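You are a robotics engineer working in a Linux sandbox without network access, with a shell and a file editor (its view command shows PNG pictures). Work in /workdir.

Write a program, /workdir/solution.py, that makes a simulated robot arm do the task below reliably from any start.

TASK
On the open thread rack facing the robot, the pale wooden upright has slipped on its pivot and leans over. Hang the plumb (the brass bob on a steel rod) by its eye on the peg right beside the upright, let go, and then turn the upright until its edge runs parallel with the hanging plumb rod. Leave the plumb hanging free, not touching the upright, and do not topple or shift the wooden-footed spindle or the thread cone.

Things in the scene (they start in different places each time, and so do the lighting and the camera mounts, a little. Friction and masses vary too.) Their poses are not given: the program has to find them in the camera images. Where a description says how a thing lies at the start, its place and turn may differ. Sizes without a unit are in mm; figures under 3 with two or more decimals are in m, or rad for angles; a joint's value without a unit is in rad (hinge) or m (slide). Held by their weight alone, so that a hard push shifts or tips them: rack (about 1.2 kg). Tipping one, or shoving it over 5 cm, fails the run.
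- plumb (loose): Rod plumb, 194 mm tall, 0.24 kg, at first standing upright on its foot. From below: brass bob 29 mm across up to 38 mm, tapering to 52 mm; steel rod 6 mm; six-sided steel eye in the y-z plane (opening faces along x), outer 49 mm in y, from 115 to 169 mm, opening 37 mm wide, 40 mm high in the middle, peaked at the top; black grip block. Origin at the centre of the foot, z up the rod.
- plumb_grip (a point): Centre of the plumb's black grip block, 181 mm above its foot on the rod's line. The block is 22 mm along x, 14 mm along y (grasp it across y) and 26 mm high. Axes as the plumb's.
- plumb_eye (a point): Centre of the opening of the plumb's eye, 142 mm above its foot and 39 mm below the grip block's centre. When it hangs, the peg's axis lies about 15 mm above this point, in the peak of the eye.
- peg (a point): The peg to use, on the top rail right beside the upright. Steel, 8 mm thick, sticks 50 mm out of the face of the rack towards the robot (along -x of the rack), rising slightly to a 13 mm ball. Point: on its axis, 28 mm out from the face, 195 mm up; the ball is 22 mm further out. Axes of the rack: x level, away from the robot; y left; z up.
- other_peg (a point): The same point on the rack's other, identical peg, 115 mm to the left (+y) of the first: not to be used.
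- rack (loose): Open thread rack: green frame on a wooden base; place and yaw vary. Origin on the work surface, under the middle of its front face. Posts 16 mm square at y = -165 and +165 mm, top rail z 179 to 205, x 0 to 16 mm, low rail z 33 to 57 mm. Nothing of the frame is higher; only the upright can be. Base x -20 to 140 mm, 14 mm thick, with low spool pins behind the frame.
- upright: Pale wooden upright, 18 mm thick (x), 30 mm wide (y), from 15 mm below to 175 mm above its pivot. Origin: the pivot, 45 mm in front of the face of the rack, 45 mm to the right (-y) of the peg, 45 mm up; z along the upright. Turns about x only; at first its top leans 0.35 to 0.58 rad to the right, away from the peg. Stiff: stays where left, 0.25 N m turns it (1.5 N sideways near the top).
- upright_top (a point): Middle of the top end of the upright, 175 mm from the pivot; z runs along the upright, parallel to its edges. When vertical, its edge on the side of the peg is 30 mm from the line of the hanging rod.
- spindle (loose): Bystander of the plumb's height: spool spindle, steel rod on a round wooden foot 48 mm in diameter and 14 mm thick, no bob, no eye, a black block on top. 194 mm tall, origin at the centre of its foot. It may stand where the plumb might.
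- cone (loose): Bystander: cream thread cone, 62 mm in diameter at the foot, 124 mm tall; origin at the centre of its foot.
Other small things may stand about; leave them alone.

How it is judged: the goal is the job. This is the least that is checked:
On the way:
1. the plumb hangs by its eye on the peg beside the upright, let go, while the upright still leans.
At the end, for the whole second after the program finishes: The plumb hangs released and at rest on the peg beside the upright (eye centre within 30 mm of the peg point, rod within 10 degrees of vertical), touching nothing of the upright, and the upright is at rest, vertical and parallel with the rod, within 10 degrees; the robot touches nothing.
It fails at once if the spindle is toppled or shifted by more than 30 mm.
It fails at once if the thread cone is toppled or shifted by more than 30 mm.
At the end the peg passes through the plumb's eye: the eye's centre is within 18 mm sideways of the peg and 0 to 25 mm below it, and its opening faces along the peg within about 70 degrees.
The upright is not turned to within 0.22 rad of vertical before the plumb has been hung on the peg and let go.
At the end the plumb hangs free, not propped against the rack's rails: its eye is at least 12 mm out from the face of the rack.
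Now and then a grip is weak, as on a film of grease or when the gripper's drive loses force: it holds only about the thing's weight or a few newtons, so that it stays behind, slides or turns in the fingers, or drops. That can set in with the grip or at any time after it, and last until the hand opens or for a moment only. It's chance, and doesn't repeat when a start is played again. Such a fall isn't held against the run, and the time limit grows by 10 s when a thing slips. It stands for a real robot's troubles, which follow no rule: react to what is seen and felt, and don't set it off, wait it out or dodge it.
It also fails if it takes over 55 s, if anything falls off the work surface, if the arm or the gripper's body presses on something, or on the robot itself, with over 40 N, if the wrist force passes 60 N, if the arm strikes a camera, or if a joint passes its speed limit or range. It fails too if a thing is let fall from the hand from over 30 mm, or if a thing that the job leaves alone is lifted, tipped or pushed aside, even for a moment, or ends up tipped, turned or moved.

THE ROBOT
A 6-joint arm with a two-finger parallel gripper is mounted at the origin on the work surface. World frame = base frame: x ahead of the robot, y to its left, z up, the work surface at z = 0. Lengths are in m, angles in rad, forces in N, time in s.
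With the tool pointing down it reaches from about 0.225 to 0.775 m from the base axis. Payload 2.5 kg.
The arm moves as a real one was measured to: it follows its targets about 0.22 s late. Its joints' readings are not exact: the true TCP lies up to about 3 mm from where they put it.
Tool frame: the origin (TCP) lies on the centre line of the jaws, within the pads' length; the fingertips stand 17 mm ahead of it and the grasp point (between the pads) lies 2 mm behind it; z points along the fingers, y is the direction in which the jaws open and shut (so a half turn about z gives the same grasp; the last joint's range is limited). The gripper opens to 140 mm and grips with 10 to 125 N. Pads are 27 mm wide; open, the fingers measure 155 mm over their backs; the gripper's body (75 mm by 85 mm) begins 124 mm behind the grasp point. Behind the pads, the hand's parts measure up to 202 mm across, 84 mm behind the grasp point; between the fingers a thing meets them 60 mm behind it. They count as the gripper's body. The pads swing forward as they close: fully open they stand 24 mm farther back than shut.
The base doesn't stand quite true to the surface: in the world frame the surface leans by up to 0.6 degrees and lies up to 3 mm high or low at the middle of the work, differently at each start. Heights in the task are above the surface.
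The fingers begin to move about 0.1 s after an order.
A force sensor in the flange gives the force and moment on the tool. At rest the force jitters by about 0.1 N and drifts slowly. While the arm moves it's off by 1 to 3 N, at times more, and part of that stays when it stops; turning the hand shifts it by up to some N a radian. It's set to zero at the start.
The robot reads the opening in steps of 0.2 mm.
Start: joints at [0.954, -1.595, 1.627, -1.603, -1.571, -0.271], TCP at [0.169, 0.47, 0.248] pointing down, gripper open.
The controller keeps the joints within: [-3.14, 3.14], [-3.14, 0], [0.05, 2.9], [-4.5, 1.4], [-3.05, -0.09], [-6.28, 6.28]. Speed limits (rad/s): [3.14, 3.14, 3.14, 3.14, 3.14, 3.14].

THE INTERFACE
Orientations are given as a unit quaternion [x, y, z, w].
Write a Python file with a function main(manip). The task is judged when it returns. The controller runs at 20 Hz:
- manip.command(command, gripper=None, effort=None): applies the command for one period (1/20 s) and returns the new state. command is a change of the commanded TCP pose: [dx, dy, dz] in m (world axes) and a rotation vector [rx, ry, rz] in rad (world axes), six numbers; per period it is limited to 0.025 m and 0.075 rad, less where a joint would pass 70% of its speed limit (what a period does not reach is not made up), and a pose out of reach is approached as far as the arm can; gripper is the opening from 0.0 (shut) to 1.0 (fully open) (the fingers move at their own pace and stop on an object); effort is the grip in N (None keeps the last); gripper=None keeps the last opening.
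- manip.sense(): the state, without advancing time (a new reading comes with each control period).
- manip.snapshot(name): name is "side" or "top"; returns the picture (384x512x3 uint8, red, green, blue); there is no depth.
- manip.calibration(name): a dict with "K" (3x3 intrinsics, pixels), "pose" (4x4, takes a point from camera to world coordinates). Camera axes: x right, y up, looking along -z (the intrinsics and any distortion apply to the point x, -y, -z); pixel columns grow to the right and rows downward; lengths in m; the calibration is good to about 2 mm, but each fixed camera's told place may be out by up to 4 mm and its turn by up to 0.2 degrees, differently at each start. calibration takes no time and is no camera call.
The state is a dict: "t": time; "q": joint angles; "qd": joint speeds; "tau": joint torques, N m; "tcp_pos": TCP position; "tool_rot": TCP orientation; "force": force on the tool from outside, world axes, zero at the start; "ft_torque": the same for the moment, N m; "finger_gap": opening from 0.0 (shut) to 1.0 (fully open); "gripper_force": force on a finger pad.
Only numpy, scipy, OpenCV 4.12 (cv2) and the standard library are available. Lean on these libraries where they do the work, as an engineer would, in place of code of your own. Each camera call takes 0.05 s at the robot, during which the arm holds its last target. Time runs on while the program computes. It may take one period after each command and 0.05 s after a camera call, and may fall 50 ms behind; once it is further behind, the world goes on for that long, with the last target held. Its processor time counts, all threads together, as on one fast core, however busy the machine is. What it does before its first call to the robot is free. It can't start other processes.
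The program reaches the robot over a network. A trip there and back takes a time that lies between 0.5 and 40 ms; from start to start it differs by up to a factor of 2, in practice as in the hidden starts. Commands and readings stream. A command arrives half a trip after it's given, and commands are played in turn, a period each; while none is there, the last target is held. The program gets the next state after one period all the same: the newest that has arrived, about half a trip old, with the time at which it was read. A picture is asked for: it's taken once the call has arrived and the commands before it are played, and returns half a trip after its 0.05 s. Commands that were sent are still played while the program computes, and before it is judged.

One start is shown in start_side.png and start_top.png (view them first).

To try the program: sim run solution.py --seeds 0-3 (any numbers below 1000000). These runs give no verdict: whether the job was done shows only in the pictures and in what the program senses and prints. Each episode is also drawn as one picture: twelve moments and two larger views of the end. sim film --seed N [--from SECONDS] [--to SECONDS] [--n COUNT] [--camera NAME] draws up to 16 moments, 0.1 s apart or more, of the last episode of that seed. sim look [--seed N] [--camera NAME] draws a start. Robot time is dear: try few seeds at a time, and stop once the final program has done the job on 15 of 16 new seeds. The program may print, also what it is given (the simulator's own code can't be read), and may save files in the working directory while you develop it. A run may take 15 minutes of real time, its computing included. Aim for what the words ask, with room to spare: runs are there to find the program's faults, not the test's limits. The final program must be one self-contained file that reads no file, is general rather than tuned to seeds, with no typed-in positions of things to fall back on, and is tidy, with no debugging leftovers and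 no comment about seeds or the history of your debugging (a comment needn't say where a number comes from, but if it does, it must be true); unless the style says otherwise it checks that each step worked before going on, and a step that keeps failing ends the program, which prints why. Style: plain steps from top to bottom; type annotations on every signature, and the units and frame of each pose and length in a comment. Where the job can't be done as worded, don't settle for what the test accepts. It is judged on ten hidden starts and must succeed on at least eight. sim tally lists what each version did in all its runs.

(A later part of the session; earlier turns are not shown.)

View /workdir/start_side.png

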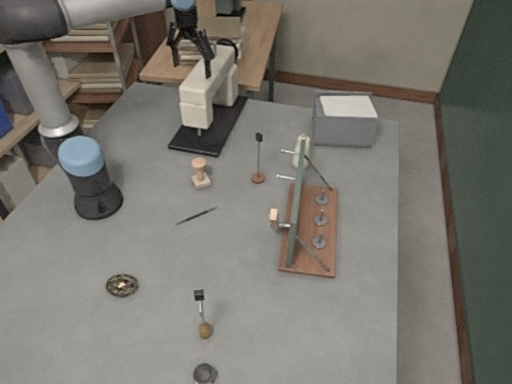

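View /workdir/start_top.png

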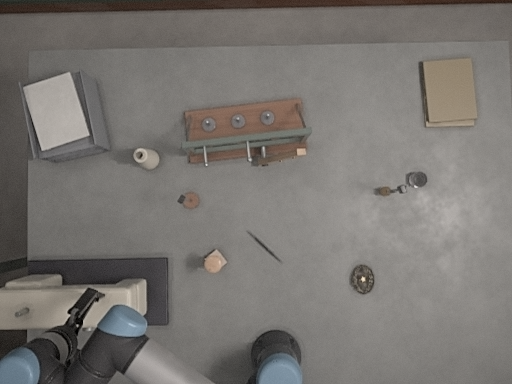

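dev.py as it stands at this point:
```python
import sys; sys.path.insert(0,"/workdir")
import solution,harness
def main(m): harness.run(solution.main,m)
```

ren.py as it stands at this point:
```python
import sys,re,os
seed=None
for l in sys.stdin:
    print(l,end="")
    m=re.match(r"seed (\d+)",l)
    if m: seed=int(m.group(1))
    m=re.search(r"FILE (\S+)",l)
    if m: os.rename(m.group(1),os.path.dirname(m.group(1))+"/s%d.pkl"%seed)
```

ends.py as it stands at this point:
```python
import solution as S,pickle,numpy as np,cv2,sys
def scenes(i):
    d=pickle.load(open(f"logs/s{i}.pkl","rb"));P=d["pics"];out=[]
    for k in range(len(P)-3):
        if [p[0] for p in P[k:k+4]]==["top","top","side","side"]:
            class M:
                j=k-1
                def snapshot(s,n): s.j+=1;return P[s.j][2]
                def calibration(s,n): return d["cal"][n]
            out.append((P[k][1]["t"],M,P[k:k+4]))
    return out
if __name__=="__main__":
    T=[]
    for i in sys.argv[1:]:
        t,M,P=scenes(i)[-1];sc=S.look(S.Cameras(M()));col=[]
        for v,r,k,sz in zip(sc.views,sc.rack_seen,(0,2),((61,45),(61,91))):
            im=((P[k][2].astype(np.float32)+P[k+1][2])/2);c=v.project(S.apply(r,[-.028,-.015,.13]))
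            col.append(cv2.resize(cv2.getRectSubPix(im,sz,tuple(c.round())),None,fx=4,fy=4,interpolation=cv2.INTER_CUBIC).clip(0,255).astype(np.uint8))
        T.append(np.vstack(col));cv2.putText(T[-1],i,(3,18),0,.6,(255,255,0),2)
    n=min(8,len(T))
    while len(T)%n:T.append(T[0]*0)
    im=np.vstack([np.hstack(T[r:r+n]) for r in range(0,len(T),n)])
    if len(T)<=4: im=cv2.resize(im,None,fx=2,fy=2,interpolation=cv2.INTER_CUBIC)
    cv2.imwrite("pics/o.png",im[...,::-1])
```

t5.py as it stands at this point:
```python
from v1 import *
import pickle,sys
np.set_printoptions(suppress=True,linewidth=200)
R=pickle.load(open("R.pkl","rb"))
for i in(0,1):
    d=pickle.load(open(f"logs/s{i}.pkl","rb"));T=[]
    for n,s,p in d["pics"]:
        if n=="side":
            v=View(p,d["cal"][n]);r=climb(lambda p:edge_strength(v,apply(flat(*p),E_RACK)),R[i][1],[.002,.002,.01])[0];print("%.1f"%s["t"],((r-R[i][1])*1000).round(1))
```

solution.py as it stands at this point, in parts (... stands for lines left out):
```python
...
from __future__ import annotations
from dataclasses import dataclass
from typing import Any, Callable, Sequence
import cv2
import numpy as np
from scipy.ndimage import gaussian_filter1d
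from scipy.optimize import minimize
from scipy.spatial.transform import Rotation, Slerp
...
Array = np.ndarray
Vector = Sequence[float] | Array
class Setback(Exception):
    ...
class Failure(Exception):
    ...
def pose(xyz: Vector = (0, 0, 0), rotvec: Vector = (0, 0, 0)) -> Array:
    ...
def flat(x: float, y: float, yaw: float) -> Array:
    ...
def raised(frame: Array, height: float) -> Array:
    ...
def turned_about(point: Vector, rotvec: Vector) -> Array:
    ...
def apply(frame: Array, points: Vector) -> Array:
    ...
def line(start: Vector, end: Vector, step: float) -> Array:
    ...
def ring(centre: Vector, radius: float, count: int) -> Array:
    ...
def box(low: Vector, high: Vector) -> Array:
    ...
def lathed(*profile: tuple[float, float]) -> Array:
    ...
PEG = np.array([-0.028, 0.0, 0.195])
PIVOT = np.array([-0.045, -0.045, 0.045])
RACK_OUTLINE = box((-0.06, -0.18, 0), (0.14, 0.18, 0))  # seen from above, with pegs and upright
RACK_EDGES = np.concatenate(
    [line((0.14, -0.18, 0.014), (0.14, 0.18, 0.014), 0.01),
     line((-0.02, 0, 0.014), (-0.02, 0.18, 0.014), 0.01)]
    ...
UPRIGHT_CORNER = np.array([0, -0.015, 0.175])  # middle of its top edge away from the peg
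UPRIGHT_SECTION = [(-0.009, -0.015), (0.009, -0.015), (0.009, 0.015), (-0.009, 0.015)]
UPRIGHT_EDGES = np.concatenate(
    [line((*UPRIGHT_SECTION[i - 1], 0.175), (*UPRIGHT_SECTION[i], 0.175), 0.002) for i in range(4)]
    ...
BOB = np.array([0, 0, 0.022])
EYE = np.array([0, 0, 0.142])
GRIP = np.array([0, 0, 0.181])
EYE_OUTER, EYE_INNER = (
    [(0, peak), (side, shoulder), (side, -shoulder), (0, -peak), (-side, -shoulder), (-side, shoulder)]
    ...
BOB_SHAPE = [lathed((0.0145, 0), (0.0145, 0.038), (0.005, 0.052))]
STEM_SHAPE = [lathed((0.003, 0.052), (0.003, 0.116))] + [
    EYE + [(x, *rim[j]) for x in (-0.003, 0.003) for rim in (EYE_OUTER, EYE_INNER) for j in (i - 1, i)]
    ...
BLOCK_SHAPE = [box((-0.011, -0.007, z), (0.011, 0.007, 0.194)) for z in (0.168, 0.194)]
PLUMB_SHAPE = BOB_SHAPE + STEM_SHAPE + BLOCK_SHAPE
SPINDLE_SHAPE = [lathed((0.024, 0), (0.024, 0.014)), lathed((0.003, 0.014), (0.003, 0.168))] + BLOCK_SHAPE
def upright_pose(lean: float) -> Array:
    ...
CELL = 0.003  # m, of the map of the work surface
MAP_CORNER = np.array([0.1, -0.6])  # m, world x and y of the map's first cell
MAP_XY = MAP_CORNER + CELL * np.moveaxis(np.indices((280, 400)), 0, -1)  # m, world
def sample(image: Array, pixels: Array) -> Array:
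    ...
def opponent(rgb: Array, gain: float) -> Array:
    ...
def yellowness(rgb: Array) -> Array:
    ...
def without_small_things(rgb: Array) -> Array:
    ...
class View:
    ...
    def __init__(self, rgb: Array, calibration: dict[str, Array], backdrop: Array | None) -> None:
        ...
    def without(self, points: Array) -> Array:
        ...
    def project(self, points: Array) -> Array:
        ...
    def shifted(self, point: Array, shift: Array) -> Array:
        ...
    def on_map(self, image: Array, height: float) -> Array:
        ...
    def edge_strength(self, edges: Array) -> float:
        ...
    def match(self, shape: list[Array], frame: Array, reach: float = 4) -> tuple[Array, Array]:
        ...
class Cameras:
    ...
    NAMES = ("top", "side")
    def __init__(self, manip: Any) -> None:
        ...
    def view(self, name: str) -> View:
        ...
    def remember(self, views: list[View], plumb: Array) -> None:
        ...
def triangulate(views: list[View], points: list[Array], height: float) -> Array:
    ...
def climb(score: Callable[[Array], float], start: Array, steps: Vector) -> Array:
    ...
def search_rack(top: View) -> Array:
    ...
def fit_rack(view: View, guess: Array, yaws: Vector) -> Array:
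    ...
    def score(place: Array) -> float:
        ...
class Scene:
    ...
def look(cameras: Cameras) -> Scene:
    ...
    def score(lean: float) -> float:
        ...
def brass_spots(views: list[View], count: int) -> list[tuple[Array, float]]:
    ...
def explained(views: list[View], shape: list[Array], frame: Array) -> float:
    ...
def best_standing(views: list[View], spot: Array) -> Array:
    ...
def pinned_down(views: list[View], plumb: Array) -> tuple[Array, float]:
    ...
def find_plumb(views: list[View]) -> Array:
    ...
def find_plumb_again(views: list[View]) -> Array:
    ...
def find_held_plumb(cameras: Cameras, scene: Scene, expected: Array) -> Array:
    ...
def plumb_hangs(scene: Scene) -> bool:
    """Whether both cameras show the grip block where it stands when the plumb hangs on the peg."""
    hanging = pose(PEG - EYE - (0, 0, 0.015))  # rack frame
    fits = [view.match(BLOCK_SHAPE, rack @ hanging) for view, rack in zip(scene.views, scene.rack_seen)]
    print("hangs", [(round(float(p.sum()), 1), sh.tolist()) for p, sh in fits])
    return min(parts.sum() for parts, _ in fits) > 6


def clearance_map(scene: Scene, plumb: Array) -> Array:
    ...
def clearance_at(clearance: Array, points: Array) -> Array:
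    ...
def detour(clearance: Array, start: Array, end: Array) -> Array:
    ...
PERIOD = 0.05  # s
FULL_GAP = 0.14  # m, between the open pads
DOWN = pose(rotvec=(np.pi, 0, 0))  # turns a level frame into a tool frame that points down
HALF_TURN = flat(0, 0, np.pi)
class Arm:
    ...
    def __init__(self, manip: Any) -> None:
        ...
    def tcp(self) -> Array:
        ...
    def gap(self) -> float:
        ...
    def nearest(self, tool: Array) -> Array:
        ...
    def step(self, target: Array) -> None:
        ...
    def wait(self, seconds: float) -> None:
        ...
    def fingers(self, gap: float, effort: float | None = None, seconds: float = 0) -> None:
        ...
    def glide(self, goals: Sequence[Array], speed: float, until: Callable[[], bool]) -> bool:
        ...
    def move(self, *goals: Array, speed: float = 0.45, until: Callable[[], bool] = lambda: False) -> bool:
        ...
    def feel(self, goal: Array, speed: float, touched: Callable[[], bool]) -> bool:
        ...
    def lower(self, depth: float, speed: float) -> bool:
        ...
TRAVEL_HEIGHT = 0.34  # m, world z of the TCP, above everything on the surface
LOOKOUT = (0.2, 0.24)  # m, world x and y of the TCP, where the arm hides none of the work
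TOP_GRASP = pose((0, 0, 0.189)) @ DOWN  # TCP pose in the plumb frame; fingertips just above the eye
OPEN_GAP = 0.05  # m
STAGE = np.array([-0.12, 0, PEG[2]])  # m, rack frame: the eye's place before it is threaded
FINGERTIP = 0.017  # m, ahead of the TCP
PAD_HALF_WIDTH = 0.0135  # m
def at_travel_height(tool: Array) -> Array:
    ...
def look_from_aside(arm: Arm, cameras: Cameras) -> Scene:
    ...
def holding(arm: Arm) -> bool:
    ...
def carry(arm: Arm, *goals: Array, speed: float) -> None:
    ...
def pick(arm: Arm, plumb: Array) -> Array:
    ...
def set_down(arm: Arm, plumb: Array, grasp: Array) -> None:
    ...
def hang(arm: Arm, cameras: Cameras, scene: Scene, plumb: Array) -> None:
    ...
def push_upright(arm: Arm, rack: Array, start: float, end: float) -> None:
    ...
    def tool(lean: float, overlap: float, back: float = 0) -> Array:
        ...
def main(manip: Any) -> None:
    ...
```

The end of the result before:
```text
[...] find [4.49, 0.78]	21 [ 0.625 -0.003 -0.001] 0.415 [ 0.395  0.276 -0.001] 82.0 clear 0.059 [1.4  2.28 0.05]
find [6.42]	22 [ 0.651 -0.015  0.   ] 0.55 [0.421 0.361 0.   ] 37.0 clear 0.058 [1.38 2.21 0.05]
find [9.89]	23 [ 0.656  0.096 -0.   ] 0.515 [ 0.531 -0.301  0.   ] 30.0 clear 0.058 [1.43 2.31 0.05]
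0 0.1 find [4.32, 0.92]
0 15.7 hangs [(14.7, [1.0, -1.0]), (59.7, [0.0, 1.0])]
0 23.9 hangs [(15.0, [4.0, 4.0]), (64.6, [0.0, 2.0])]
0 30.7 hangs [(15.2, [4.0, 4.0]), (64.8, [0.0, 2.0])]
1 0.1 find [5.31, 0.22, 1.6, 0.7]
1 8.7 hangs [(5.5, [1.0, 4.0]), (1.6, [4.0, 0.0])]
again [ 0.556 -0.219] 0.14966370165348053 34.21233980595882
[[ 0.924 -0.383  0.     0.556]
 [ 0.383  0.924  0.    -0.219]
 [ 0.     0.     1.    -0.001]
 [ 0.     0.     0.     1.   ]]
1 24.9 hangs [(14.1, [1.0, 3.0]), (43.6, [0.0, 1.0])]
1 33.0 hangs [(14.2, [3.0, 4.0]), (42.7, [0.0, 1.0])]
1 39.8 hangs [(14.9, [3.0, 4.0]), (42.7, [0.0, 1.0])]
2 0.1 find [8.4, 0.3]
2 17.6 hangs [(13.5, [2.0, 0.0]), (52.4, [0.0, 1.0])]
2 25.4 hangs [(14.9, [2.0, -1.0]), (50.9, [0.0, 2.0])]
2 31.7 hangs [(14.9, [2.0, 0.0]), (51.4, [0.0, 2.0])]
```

```bash
cd /workdir; python3 - <<'E'
s=open("solution.py").read()
s=s.replace("return min(parts.sum() for parts, _ in fits) > 6","return fits[1][0].sum() > 15")
open("solution.py","w").write(s)
E
time sim run dev.py --seeds 3-10 | python3 ren.py | grep -v -e FILE -e printed -e drawn; python3 ends.py 3 4 5 6 7 8 9 10
```

View /workdir/pics/o.png

```text
seed 3: ran (38.08 s, 2.02 s of it while the program computed)
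  peaks (forces smoothed over 0.04 s; joint_speed as a share of its limit): {'wrist_N': 6.74, 'joint_speed': 0.58}
    find [6.74]
    9.72 stage [ 0.5517 -0.1039  0.2418] [-3.  -1.2 -2.2] gap 11.5 gf 50
    held [91.3 15.3 10.6 21.7  8.7  1.9  7.2  7.2] [0. 0.] 0
    offset [-0.  0.  0.]
    12.84 threaded False [ 0.6426 -0.1     0.2417] [-3.7 -0.5 -2.1] gap 11.5 gf 50
    14.74 lowered 12.8 [ 0.6439 -0.0994  0.2289] [-3.3  1.9 -0.3] gap 11.5 gf 51
    hangs [(11.8, [-1.0, 1.0]), (72.8, [0.0, 2.0])]
    18.27 hung [0.2  0.24 0.34] [-2.4 -1.  -0.3] gap 40.0 gf 0
    22.52 push [ 0.631  -0.2554  0.1947] [-0.5 -0.3  0.1] gap 5.0 gf 0
    24.52 pushed [ 0.629  -0.1823  0.2228] [-0.3 -1.6 -2. ] gap 5.0 gf 1
    hangs [(10.2, [0.0, 0.0]), (74.9, [0.0, 2.0])]
    lean 0.41500000000000054 0.04 0.06500000000000022 [ 0.   0.2 -0. ]
    31.85 push [ 0.6293 -0.1931  0.2226] [-0.6 -0.1 -0.5] gap 5.0 gf 0
    32.90 pushed [ 0.6286 -0.1708  0.224 ] [ 0.2 -1.8 -1.9] gap 5.0 gf 1
    hangs [(11.1, [1.0, 0.0]), (75.1, [0.0, 2.0])]
    lean 0.04 -0.025000000000000223 0.010000000000000175 [ 0.2  2.  -0.4]
seed 4: ran (46.03 s, 2.59 s of it while the program computed)
  peaks (forces smoothed over 0.04 s; joint_speed as a share of its limit): {'wrist_N': 4.51, 'joint_speed': 0.58}
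    find [7.38]
    7.8 s: the plumb slipped out of the fingers
    hangs [(0.0, [4.0, -4.0]), (0.2, [0.0, 2.0])]
    again [ 0.457 -0.234] 0.16357019543647766 41.067096416408134
    18.03 stage [ 0.5902 -0.0192  0.2411] [ 7.4 -0.5 -2.6] gap 11.9 gf 50
    held [46.5  2.   5.9  1.1  0.   1.3  0.2  6.7] [-3. -2.] 2
    offset [-6.9  1.5  3.6]
    21.18 threaded False [ 0.688  -0.0312  0.2374] [ 6.7  0.2 -2.2] gap 11.9 gf 50
    23.07 lowered 13.0 [ 0.6891 -0.0308  0.2245] [ 8.5  1.8 -0.3] gap 11.9 gf 51
    hangs [(10.1, [-3.0, 2.0]), (45.0, [3.0, 1.0])]
    26.55 hung [0.2  0.24 0.34] [ 7.9 -0.   0. ] gap 40.0 gf 0
    30.70 push [ 0.6444 -0.1909  0.1871] [7.4 6.8 0. ] gap 5.0 gf 0
    32.90 pushed [ 0.655  -0.1087  0.2222] [ 6.4  4.4 -1.5] gap 5.0 gf 1
    hangs [(8.2, [-3.0, 2.0]), (45.5, [2.0, 1.0])]
    lean 0.4800000000000006 0.04 0.045000000000000207 [-0.   0.2 -0. ]
    39.98 push [ 0.6536 -0.1194  0.223 ] [7.1 6.5 0.3] gap 5.0 gf 0
    40.93 pushed [ 0.656  -0.1011  0.2231] [ 7.8  4.6 -1.7] gap 5.0 gf 1
    hangs [(8.1, [-3.0, 2.0]), (45.4, [2.0, 1.0])]
    lean 0.04 -0.005000000000000206 0.005000000000000171 [-0.1  0.4 -0.1]
seed 5: ran (35.93 s, 2.13 s of it while the program computed)
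  peaks (forces smoothed over 0.04 s; joint_speed as a share of its limit): {'wrist_N': 4.89, 'joint_speed': 0.32}
    find [7.85, 0.25]
    8.96 stage [0.5686 0.1273 0.242 ] [ 4.1 -1.5 -2.4] gap 11.6 gf 50
    held [68.8 12.5 12.3  5.5  4.3  4.9  1.4  6.7] [0. 0.] 0
    offset [ 0. -0.  0.]
    12.07 threaded False [0.66   0.1203 0.2419] [ 4.4 -1.7 -2.7] gap 11.6 gf 50
    14.22 lowered 15.9 [0.6611 0.1207 0.2261] [ 4.8 -0.  -0.2] gap 11.6 gf 50
    hangs [(10.1, [0.0, -1.0]), (31.8, [0.0, 1.0])]
    17.53 hung [0.2  0.24 0.34] [ 4.6 -1.6 -0.2] gap 40.0 gf 0
    21.48 push [ 0.6354 -0.025   0.201 ] [ 3.9 -6.5  0.5] gap 5.0 gf 0
    23.33 pushed [0.6394 0.0395 0.2234] [ 3.2 -8.  -1. ] gap 5.0 gf 1
    hangs [(10.3, [0.0, -1.0]), (33.3, [0.0, 2.0])]
    lean 0.3600000000000005 0.04 0.0350000000000002 [-0.1 -0.6  0.1]
    30.09 push [0.6387 0.0286 0.2239] [ 3.6 -6.2  0.6] gap 5.0 gf 0
    31.04 pushed [0.6398 0.0455 0.2242] [ 3.9 -8.1 -0.7] gap 5.0 gf 1
    hangs [(10.3, [0.0, -1.0]), (33.4, [0.0, 2.0])]
    lean 0.04 0.004999999999999803 0.005000000000000171 [-0.1 -0.6  0.1]
seed 6: ran (37.94 s, 2.11 s of it while the program computed)
  peaks (forces smoothed over 0.04 s; joint_speed as a share of its limit): {'wrist_N': 4.98, 'joint_speed': 0.37}
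    find [5.92, 0.14]
    9.65 stage [ 0.5543 -0.0941  0.2419] [ 3.4 -5.1 -2.6] gap 11.8 gf 50
    held [55.3  0.2  9.6  9.3  8.1  2.6  1.3  0. ] [-1. -2.] 0
    offset [-3.5  2.8  3.5]
    12.84 threaded False [ 0.6488 -0.102   0.2384] [ 2.6 -5.3 -3.2] gap 11.8 gf 50
    14.64 lowered 11.7 [ 0.6499 -0.1017  0.2266] [ 3.4 -3.9 -0.7] gap 11.8 gf 50
    hangs [(7.5, [0.0, -2.0]), (69.3, [0.0, 1.0])]
    18.15 hung [0.2  0.24 0.34] [ 3.4 -5.6 -0.3] gap 40.0 gf 0
    22.40 push [ 0.6231 -0.2582  0.1916] [ -3.5 -10.4   0.1] gap 5.0 gf 0
    24.50 pushed [ 0.6262 -0.1806  0.223 ] [ -2.9 -12.6  -1.4] gap 5.0 gf 1
    hangs [(6.3, [-4.0, 2.0]), (71.6, [0.0, 1.0])]
    lean 0.44500000000000056 0.04 0.0400000000000002 [ 0.1  0.1 -0. ]
    31.83 push [ 0.6258 -0.1914  0.2235] [ -3.4 -10.4  -0.3] gap 5.0 gf 0
    32.78 pushed [ 0.6265 -0.1737  0.2239] [ -2.7 -11.8  -1.4] gap 5.0 gf 1
    hangs [(6.3, [-4.0, 2.0]), (71.9, [0.0, 1.0])]
    lean 0.04 -2.0122792321330962e-16 -0.004999999999999838 [-0. -0. -0.]
seed 7: ran (36.78 s, 2.17 s of it while the program computed)
  peaks (forces smoothed over 0.04 s; joint_speed as a share of its limit): {'wrist_N': 5.57, 'joint_speed': 0.49}
    find [5.95]
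    9.74 stage [0.4732 0.0461 0.2421] [-1.2 -4.5 -2. ] gap 11.6 gf 50
    held [35.7 10.4  4.   7.5  6.9  0.4  0.5  0.8] [-1. -1.] -1
    offset [-2.1  1.1  2.3]
    12.88 threaded False [0.5663 0.0391 0.2398] [-0.7 -3.5 -1.8] gap 11.6 gf 50
    14.58 lowered 10.4 [0.5674 0.0393 0.2293] [-0.7 -3.4 -0.9] gap 11.6 gf 50
    hangs [(6.5, [4.0, 4.0]), (52.0, [0.0, 1.0])]
    17.85 hung [0.2  0.24 0.34] [-0.4 -4.  -0.2] gap 40.0 gf 0
    21.85 push [ 0.5348 -0.1364  0.1767] [-5.  -3.9  0.5] gap 5.0 gf 0
    24.35 pushed [ 0.542  -0.0407  0.2231] [-5.3 -5.2 -1.1] gap 5.0 gf 1
    hangs [(7.0, [-4.0, 2.0]), (53.5, [0.0, 1.0])]
    lean 0.5700000000000007 0.04 0.055000000000000215 [ 0.4  0.5 -0. ]
    31.01 push [ 0.5412 -0.0516  0.2236] [-5.3 -4.   0. ] gap 5.0 gf 0
    32.01 pushed [ 0.5428 -0.0313  0.2242] [-5.5 -5.8 -0.9] gap 5.0 gf 1
    hangs [(7.4, [-4.0, 2.0]), (53.7, [0.0, 1.0])]
    lean 0.04 -0.015000000000000215 1.6653345369377348e-16 [ 0.3  0.5 -0. ]
seed 8: ran (49.11 s, 2.73 s of it while the program computed)
  peaks (forces smoothed over 0.04 s; joint_speed as a share of its limit): {'wrist_N': 29.27, 'joint_speed': 0.57}
    find [4.23]
    9.57 stage [ 0.4816 -0.0313  0.2416] [11.   6.  -3.3] gap 11.6 gf 50
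    held [52.6  3.1  7.   3.1  0.   0.6  6.1  8. ] [-6. -1.] 3
    offset [-13.   -2.6   2.9]
    12.9 s: the plumb slid or turned in the fingers
    hangs [(0.1, [3.0, 3.0]), (0.0, [-1.0, 4.0])]
    again [ 0.478 -0.03 ] 0.13357600569725037 29.89826832998946
    21.22 stage [ 0.4808 -0.0313  0.2416] [11.2  4.6 -3.5] gap 11.6 gf 49
    held [58.8  2.2  6.7  2.1  0.   1.6  5.2  6.6] [-4.  0.] 3
    offset [-7.4 -2.9  0.7]
    24.42 threaded False [ 0.5798 -0.022   0.2409] [10.9  5.1 -3.2] gap 11.6 gf 49
    26.42 lowered 14.1 [ 0.5809 -0.0215  0.2266] [11.9  6.9 -1. ] gap 11.6 gf 50
    hangs [(8.0, [3.0, 0.0]), (44.6, [3.0, 1.0])]
    29.84 hung [0.2  0.24 0.34] [11.4  4.8 -0.3] gap 40.0 gf 0
    33.99 push [ 0.5705 -0.192   0.1859] [ 3.2 -1.3  0.6] gap 5.0 gf 0
    36.24 pushed [ 0.5635 -0.1078  0.2227] [ 3.2 -2.2 -1.5] gap 5.0 gf 1
    hangs [(8.8, [-3.0, -4.0]), (44.8, [3.0, 1.0])]
    lean 0.4900000000000006 0.04 0.07000000000000023 [ 0.   0.1 -0. ]
    43.19 push [ 0.5644 -0.1187  0.2223] [ 3.1 -0.9  0.8] gap 5.0 gf 0
    44.24 pushed [ 0.5625 -0.0958  0.2239] [ 3.1 -2.  -1.7] gap 5.0 gf 1
    hangs [(11.1, [-3.0, -4.0]), (45.2, [3.0, 1.0])]
    lean 0.04 -0.030000000000000228 1.6653345369377348e-16 [ 0.1 -0.1  0. ]
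seed 9: ran (39.16 s, 2.17 s of it while the program computed)
  peaks (forces smoothed over 0.04 s; joint_speed as a share of its limit): {'wrist_N': 5.99, 'joint_speed': 0.5}
    find [5.69, 0.64]
    10.07 stage [ 0.5833 -0.1274  0.2419] [-3.5 -2.6 -3. ] gap 11.5 gf 50
    held [87.9 12.1 20.3  9.4  4.6  0.8  0.2  9.8] [1. 0.] 1
    offset [1.4 0.6 0. ]
    13.16 threaded False [ 0.6728 -0.1211  0.2418] [-3.6 -3.2 -2.5] gap 11.5 gf 50
    15.16 lowered 14.2 [ 0.6739 -0.1206  0.2277] [-2.8 -1.1  0.2] gap 11.5 gf 51
    hangs [(14.1, [0.0, 0.0]), (55.3, [-1.0, 1.0])]
    18.87 hung [0.2  0.24 0.34] [-2.8 -3.  -0.5] gap 40.0 gf 0
    23.22 push [ 0.6722 -0.289   0.184 ] [-0.2  1.4 -0.5] gap 5.0 gf 0
    25.52 pushed [ 0.6651 -0.202   0.2228] [ 0.6 -0.5 -1.7] gap 5.0 gf 1
    hangs [(13.7, [0.0, 0.0]), (57.0, [-1.0, 1.0])]
    lean 0.5100000000000007 0.04 0.0400000000000002 [-0.  -0.1 -0. ]
    32.98 push [ 0.666  -0.2128  0.2237] [0.  1.3 0. ] gap 5.0 gf 0
    33.93 pushed [ 0.6645 -0.1951  0.2237] [ 0.1 -0.5 -1.7] gap 5.0 gf 1
    hangs [(13.6, [0.0, 0.0]), (57.2, [-1.0, 1.0])]
    lean 0.04 -2.0122792321330962e-16 1.6653345369377348e-16 [ 0.  -0.2  0. ]
seed 10: ran (37.58 s, 2.18 s of it while the program computed)
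  peaks (forces smoothed over 0.04 s; joint_speed as a share of its limit): {'wrist_N': 6.43, 'joint_speed': 0.58}
    find [3.03, 0.58, 0.21]
    9.65 stage [ 0.5062 -0.0551  0.2423] [ 2.1 -2.9 -2.7] gap 11.6 gf 50
    held [47.5  8.4  4.   9.4  3.1  2.2  2.8  1.8] [ 1. -1.] -1
    offset [1.  2.7 1.8]
    12.75 threaded False [ 0.5962 -0.0662  0.2404] [ 2.4 -3.3 -1.7] gap 11.6 gf 50
    14.70 lowered 13.4 [ 0.5974 -0.0658  0.227 ] [ 3.  -0.6 -0. ] gap 11.6 gf 50
    hangs [(8.0, [2.0, 0.0]), (58.3, [0.0, 1.0])]
    18.12 hung [0.2  0.24 0.34] [ 2.7 -3.6 -0.5] gap 40.0 gf 0
    22.27 push [ 0.5634 -0.2365  0.1789] [ 0.1 -1.   0.2] gap 5.0 gf 0
    24.72 pushed [ 0.573  -0.1431  0.2234] [-0.3 -2.3 -1.2] gap 5.0 gf 1
    hangs [(7.6, [2.0, 0.0]), (57.7, [0.0, 1.0])]
    lean 0.5550000000000006 0.04 0.030000000000000193 [ 0.1  0.  -0. ]
    31.62 push [ 0.5719 -0.154   0.2245] [-0.6 -0.5  0.4] gap 5.0 gf 0
    32.52 pushed [ 0.5736 -0.1382  0.2242] [-0.3 -2.7 -1.2] gap 5.0 gf 1
    hangs [(7.4, [2.0, 0.0]), (57.7, [0.0, 1.0])]
    lean 0.04 0.009999999999999808 -0.004999999999999838 [ 0.1 -0.2  0. ]
8 run

real	4m4.468s
user	0m0.137s
sys	0m0.029s
```

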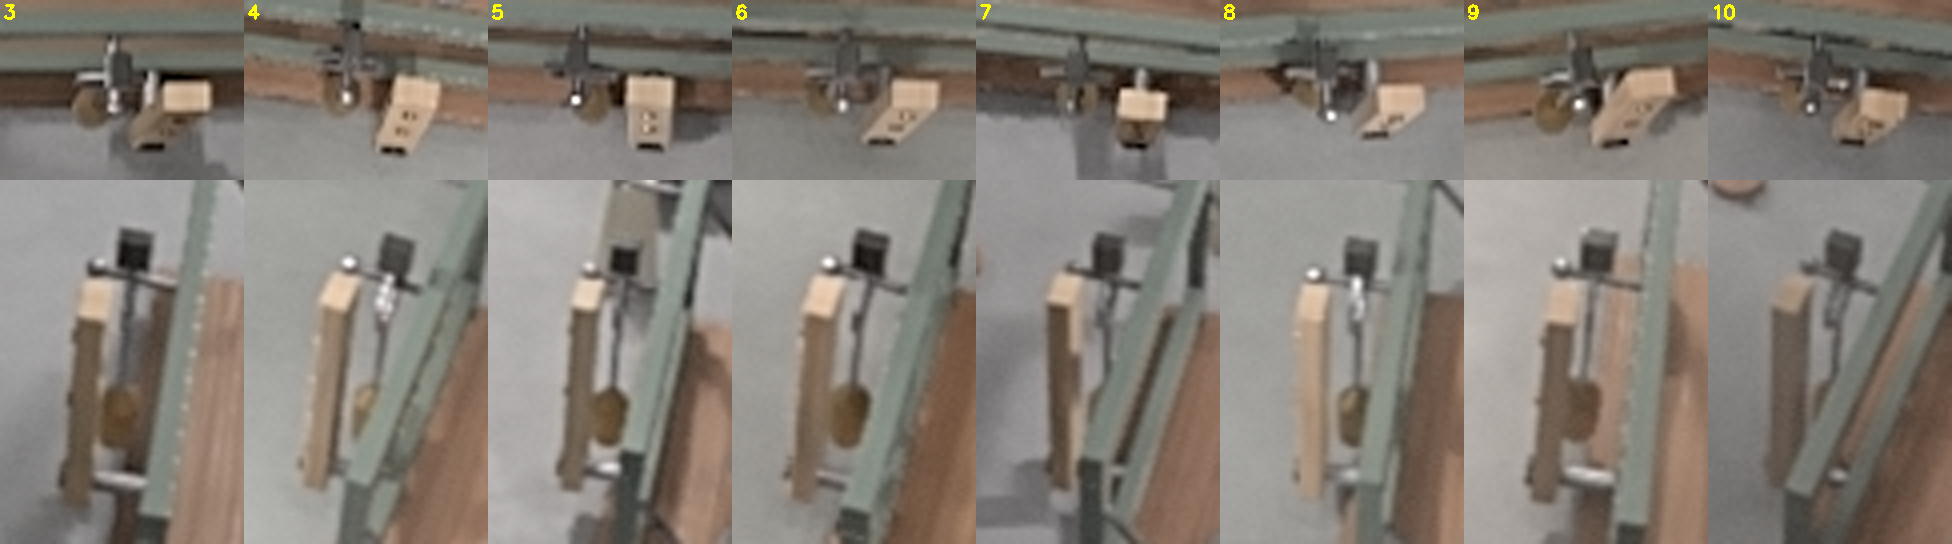

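```bash
cd /workdir; cat > t9.py <<'E'
from ends import *
from scipy.spatial.transform import Rotation
np.set_printoptions(suppress=True,linewidth=200)
T=[]
for i in sys.argv[1:]:
    d=pickle.load(open(f"logs/s{i}.pkl","rb"));P=d["pics"];SC=scenes(i)
    c=S.Cameras(SC[0][1]());sc=S.look(c);c.remember(sc.views,S.find_plumb(sc.views))
    for k in range(4,len(P)-1):
        if P[k][0]==P[k+1][0]=="side" and P[k-1][0]!="top" and P[k][1]["tcp_pos"][2]<.3 and P[k+1][1]["t"]-P[k][1]["t"]<.3:
            st=P[k][1];exp=S.pose(st["tcp_pos"],Rotation.from_quat(st["tool_rot"]).as_rotvec())@np.linalg.inv(S.TOP_GRASP)
            class M:
                j=k-1
                def snapshot(s,n): s.j+=1;return P[s.j][2]
                def calibration(s,n): return d["cal"][n]
            c.manip=M();held=S.find_held_plumb(c,sc,exp);c.manip=M();v=c.view("side")
            print(i,((S.apply(held,S.EYE)-S.apply(exp,S.EYE))*1000).round(1),np.arccos(min(1,held[2,2])).round(3))
            tc=sc.rack_seen[1]@np.linalg.inv(sc.rack);u=v.project(S.apply(tc@exp,[0,0,.12])).round();col=[]
            for im,ov in((v.rgb,0),(128+100*v.detail[...,[0,0,0]],1)):
                im=cv2.resize(cv2.getRectSubPix(np.ascontiguousarray(im,np.float32),(33,71),tuple(u)),None,fx=6,fy=6,interpolation=cv2.INTER_CUBIC).clip(0,255).astype(np.uint8)
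                if ov:
                  for p in S.BOB_SHAPE+S.STEM_SHAPE:
                    cv2.polylines(im,[cv2.convexHull(np.rint((v.project(S.apply(tc@held,p))-u+[16.5,35.5])*6).astype(np.int32))],True,(255,255,0))
                col.append(im)
            T.append(np.vstack(col));cv2.putText(T[-1],i,(3,18),0,.6,(255,255,0),2)
cv2.imwrite("pics/o.png",np.hstack(T)[...,::-1])
E
OPENBLAS_NUM_THREADS=1 python3 t9.py 3 4 5 6 7 8 9 10 | grep -v find
```

View /workdir/pics/o.png

```text
held [90.2 15.  10.2 22.4  9.5  1.8  6.7  7.2] [0. 0.] 0
3 [-0.  0.  0.] 0.0
held [46.5  2.1  5.8  1.   0.   1.3  0.2  6.6] [-3. -2.] 2
4 [-6.9  1.5  3.6] 0.049
held [68.7 12.7 12.7  5.5  4.8  5.5  1.3  7.4] [ 0. -1.] 0
5 [-0.4  1.8  2.2] 0.001
held [56.1  0.3  6.6  9.5 10.   2.9  0.9  0. ] [-2. -2.] -1
6 [-4.9  2.1  3.4] 0.024
held [12.9  4.8 19.7  7.3 11.5  9.   0.6  0.2] [-3. -7.] -3
7 [-7.6 10.4 15.5] 0.074
held [53.   2.9  7.2  2.9  0.   0.7  6.2  7.7] [-6. -1.] 3
8 [-13.   -2.6   2.9] 0.074
held [59.7  2.7  6.4  1.1  0.1  1.3  4.5  7. ] [-3.  0.] 2
8 [-5.8 -2.2  0.5] 0.049
held [87.8 12.2 20.2  9.2  4.4  0.7  0.2  9.8] [1. 0.] 1
9 [1.4 0.6 0. ] 0.026
held [47.9  8.8  3.7  9.4  3.4  2.2  2.8  1.7] [ 1. -1.] -1
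10 [1.  2.7 1.8] 0.026
```

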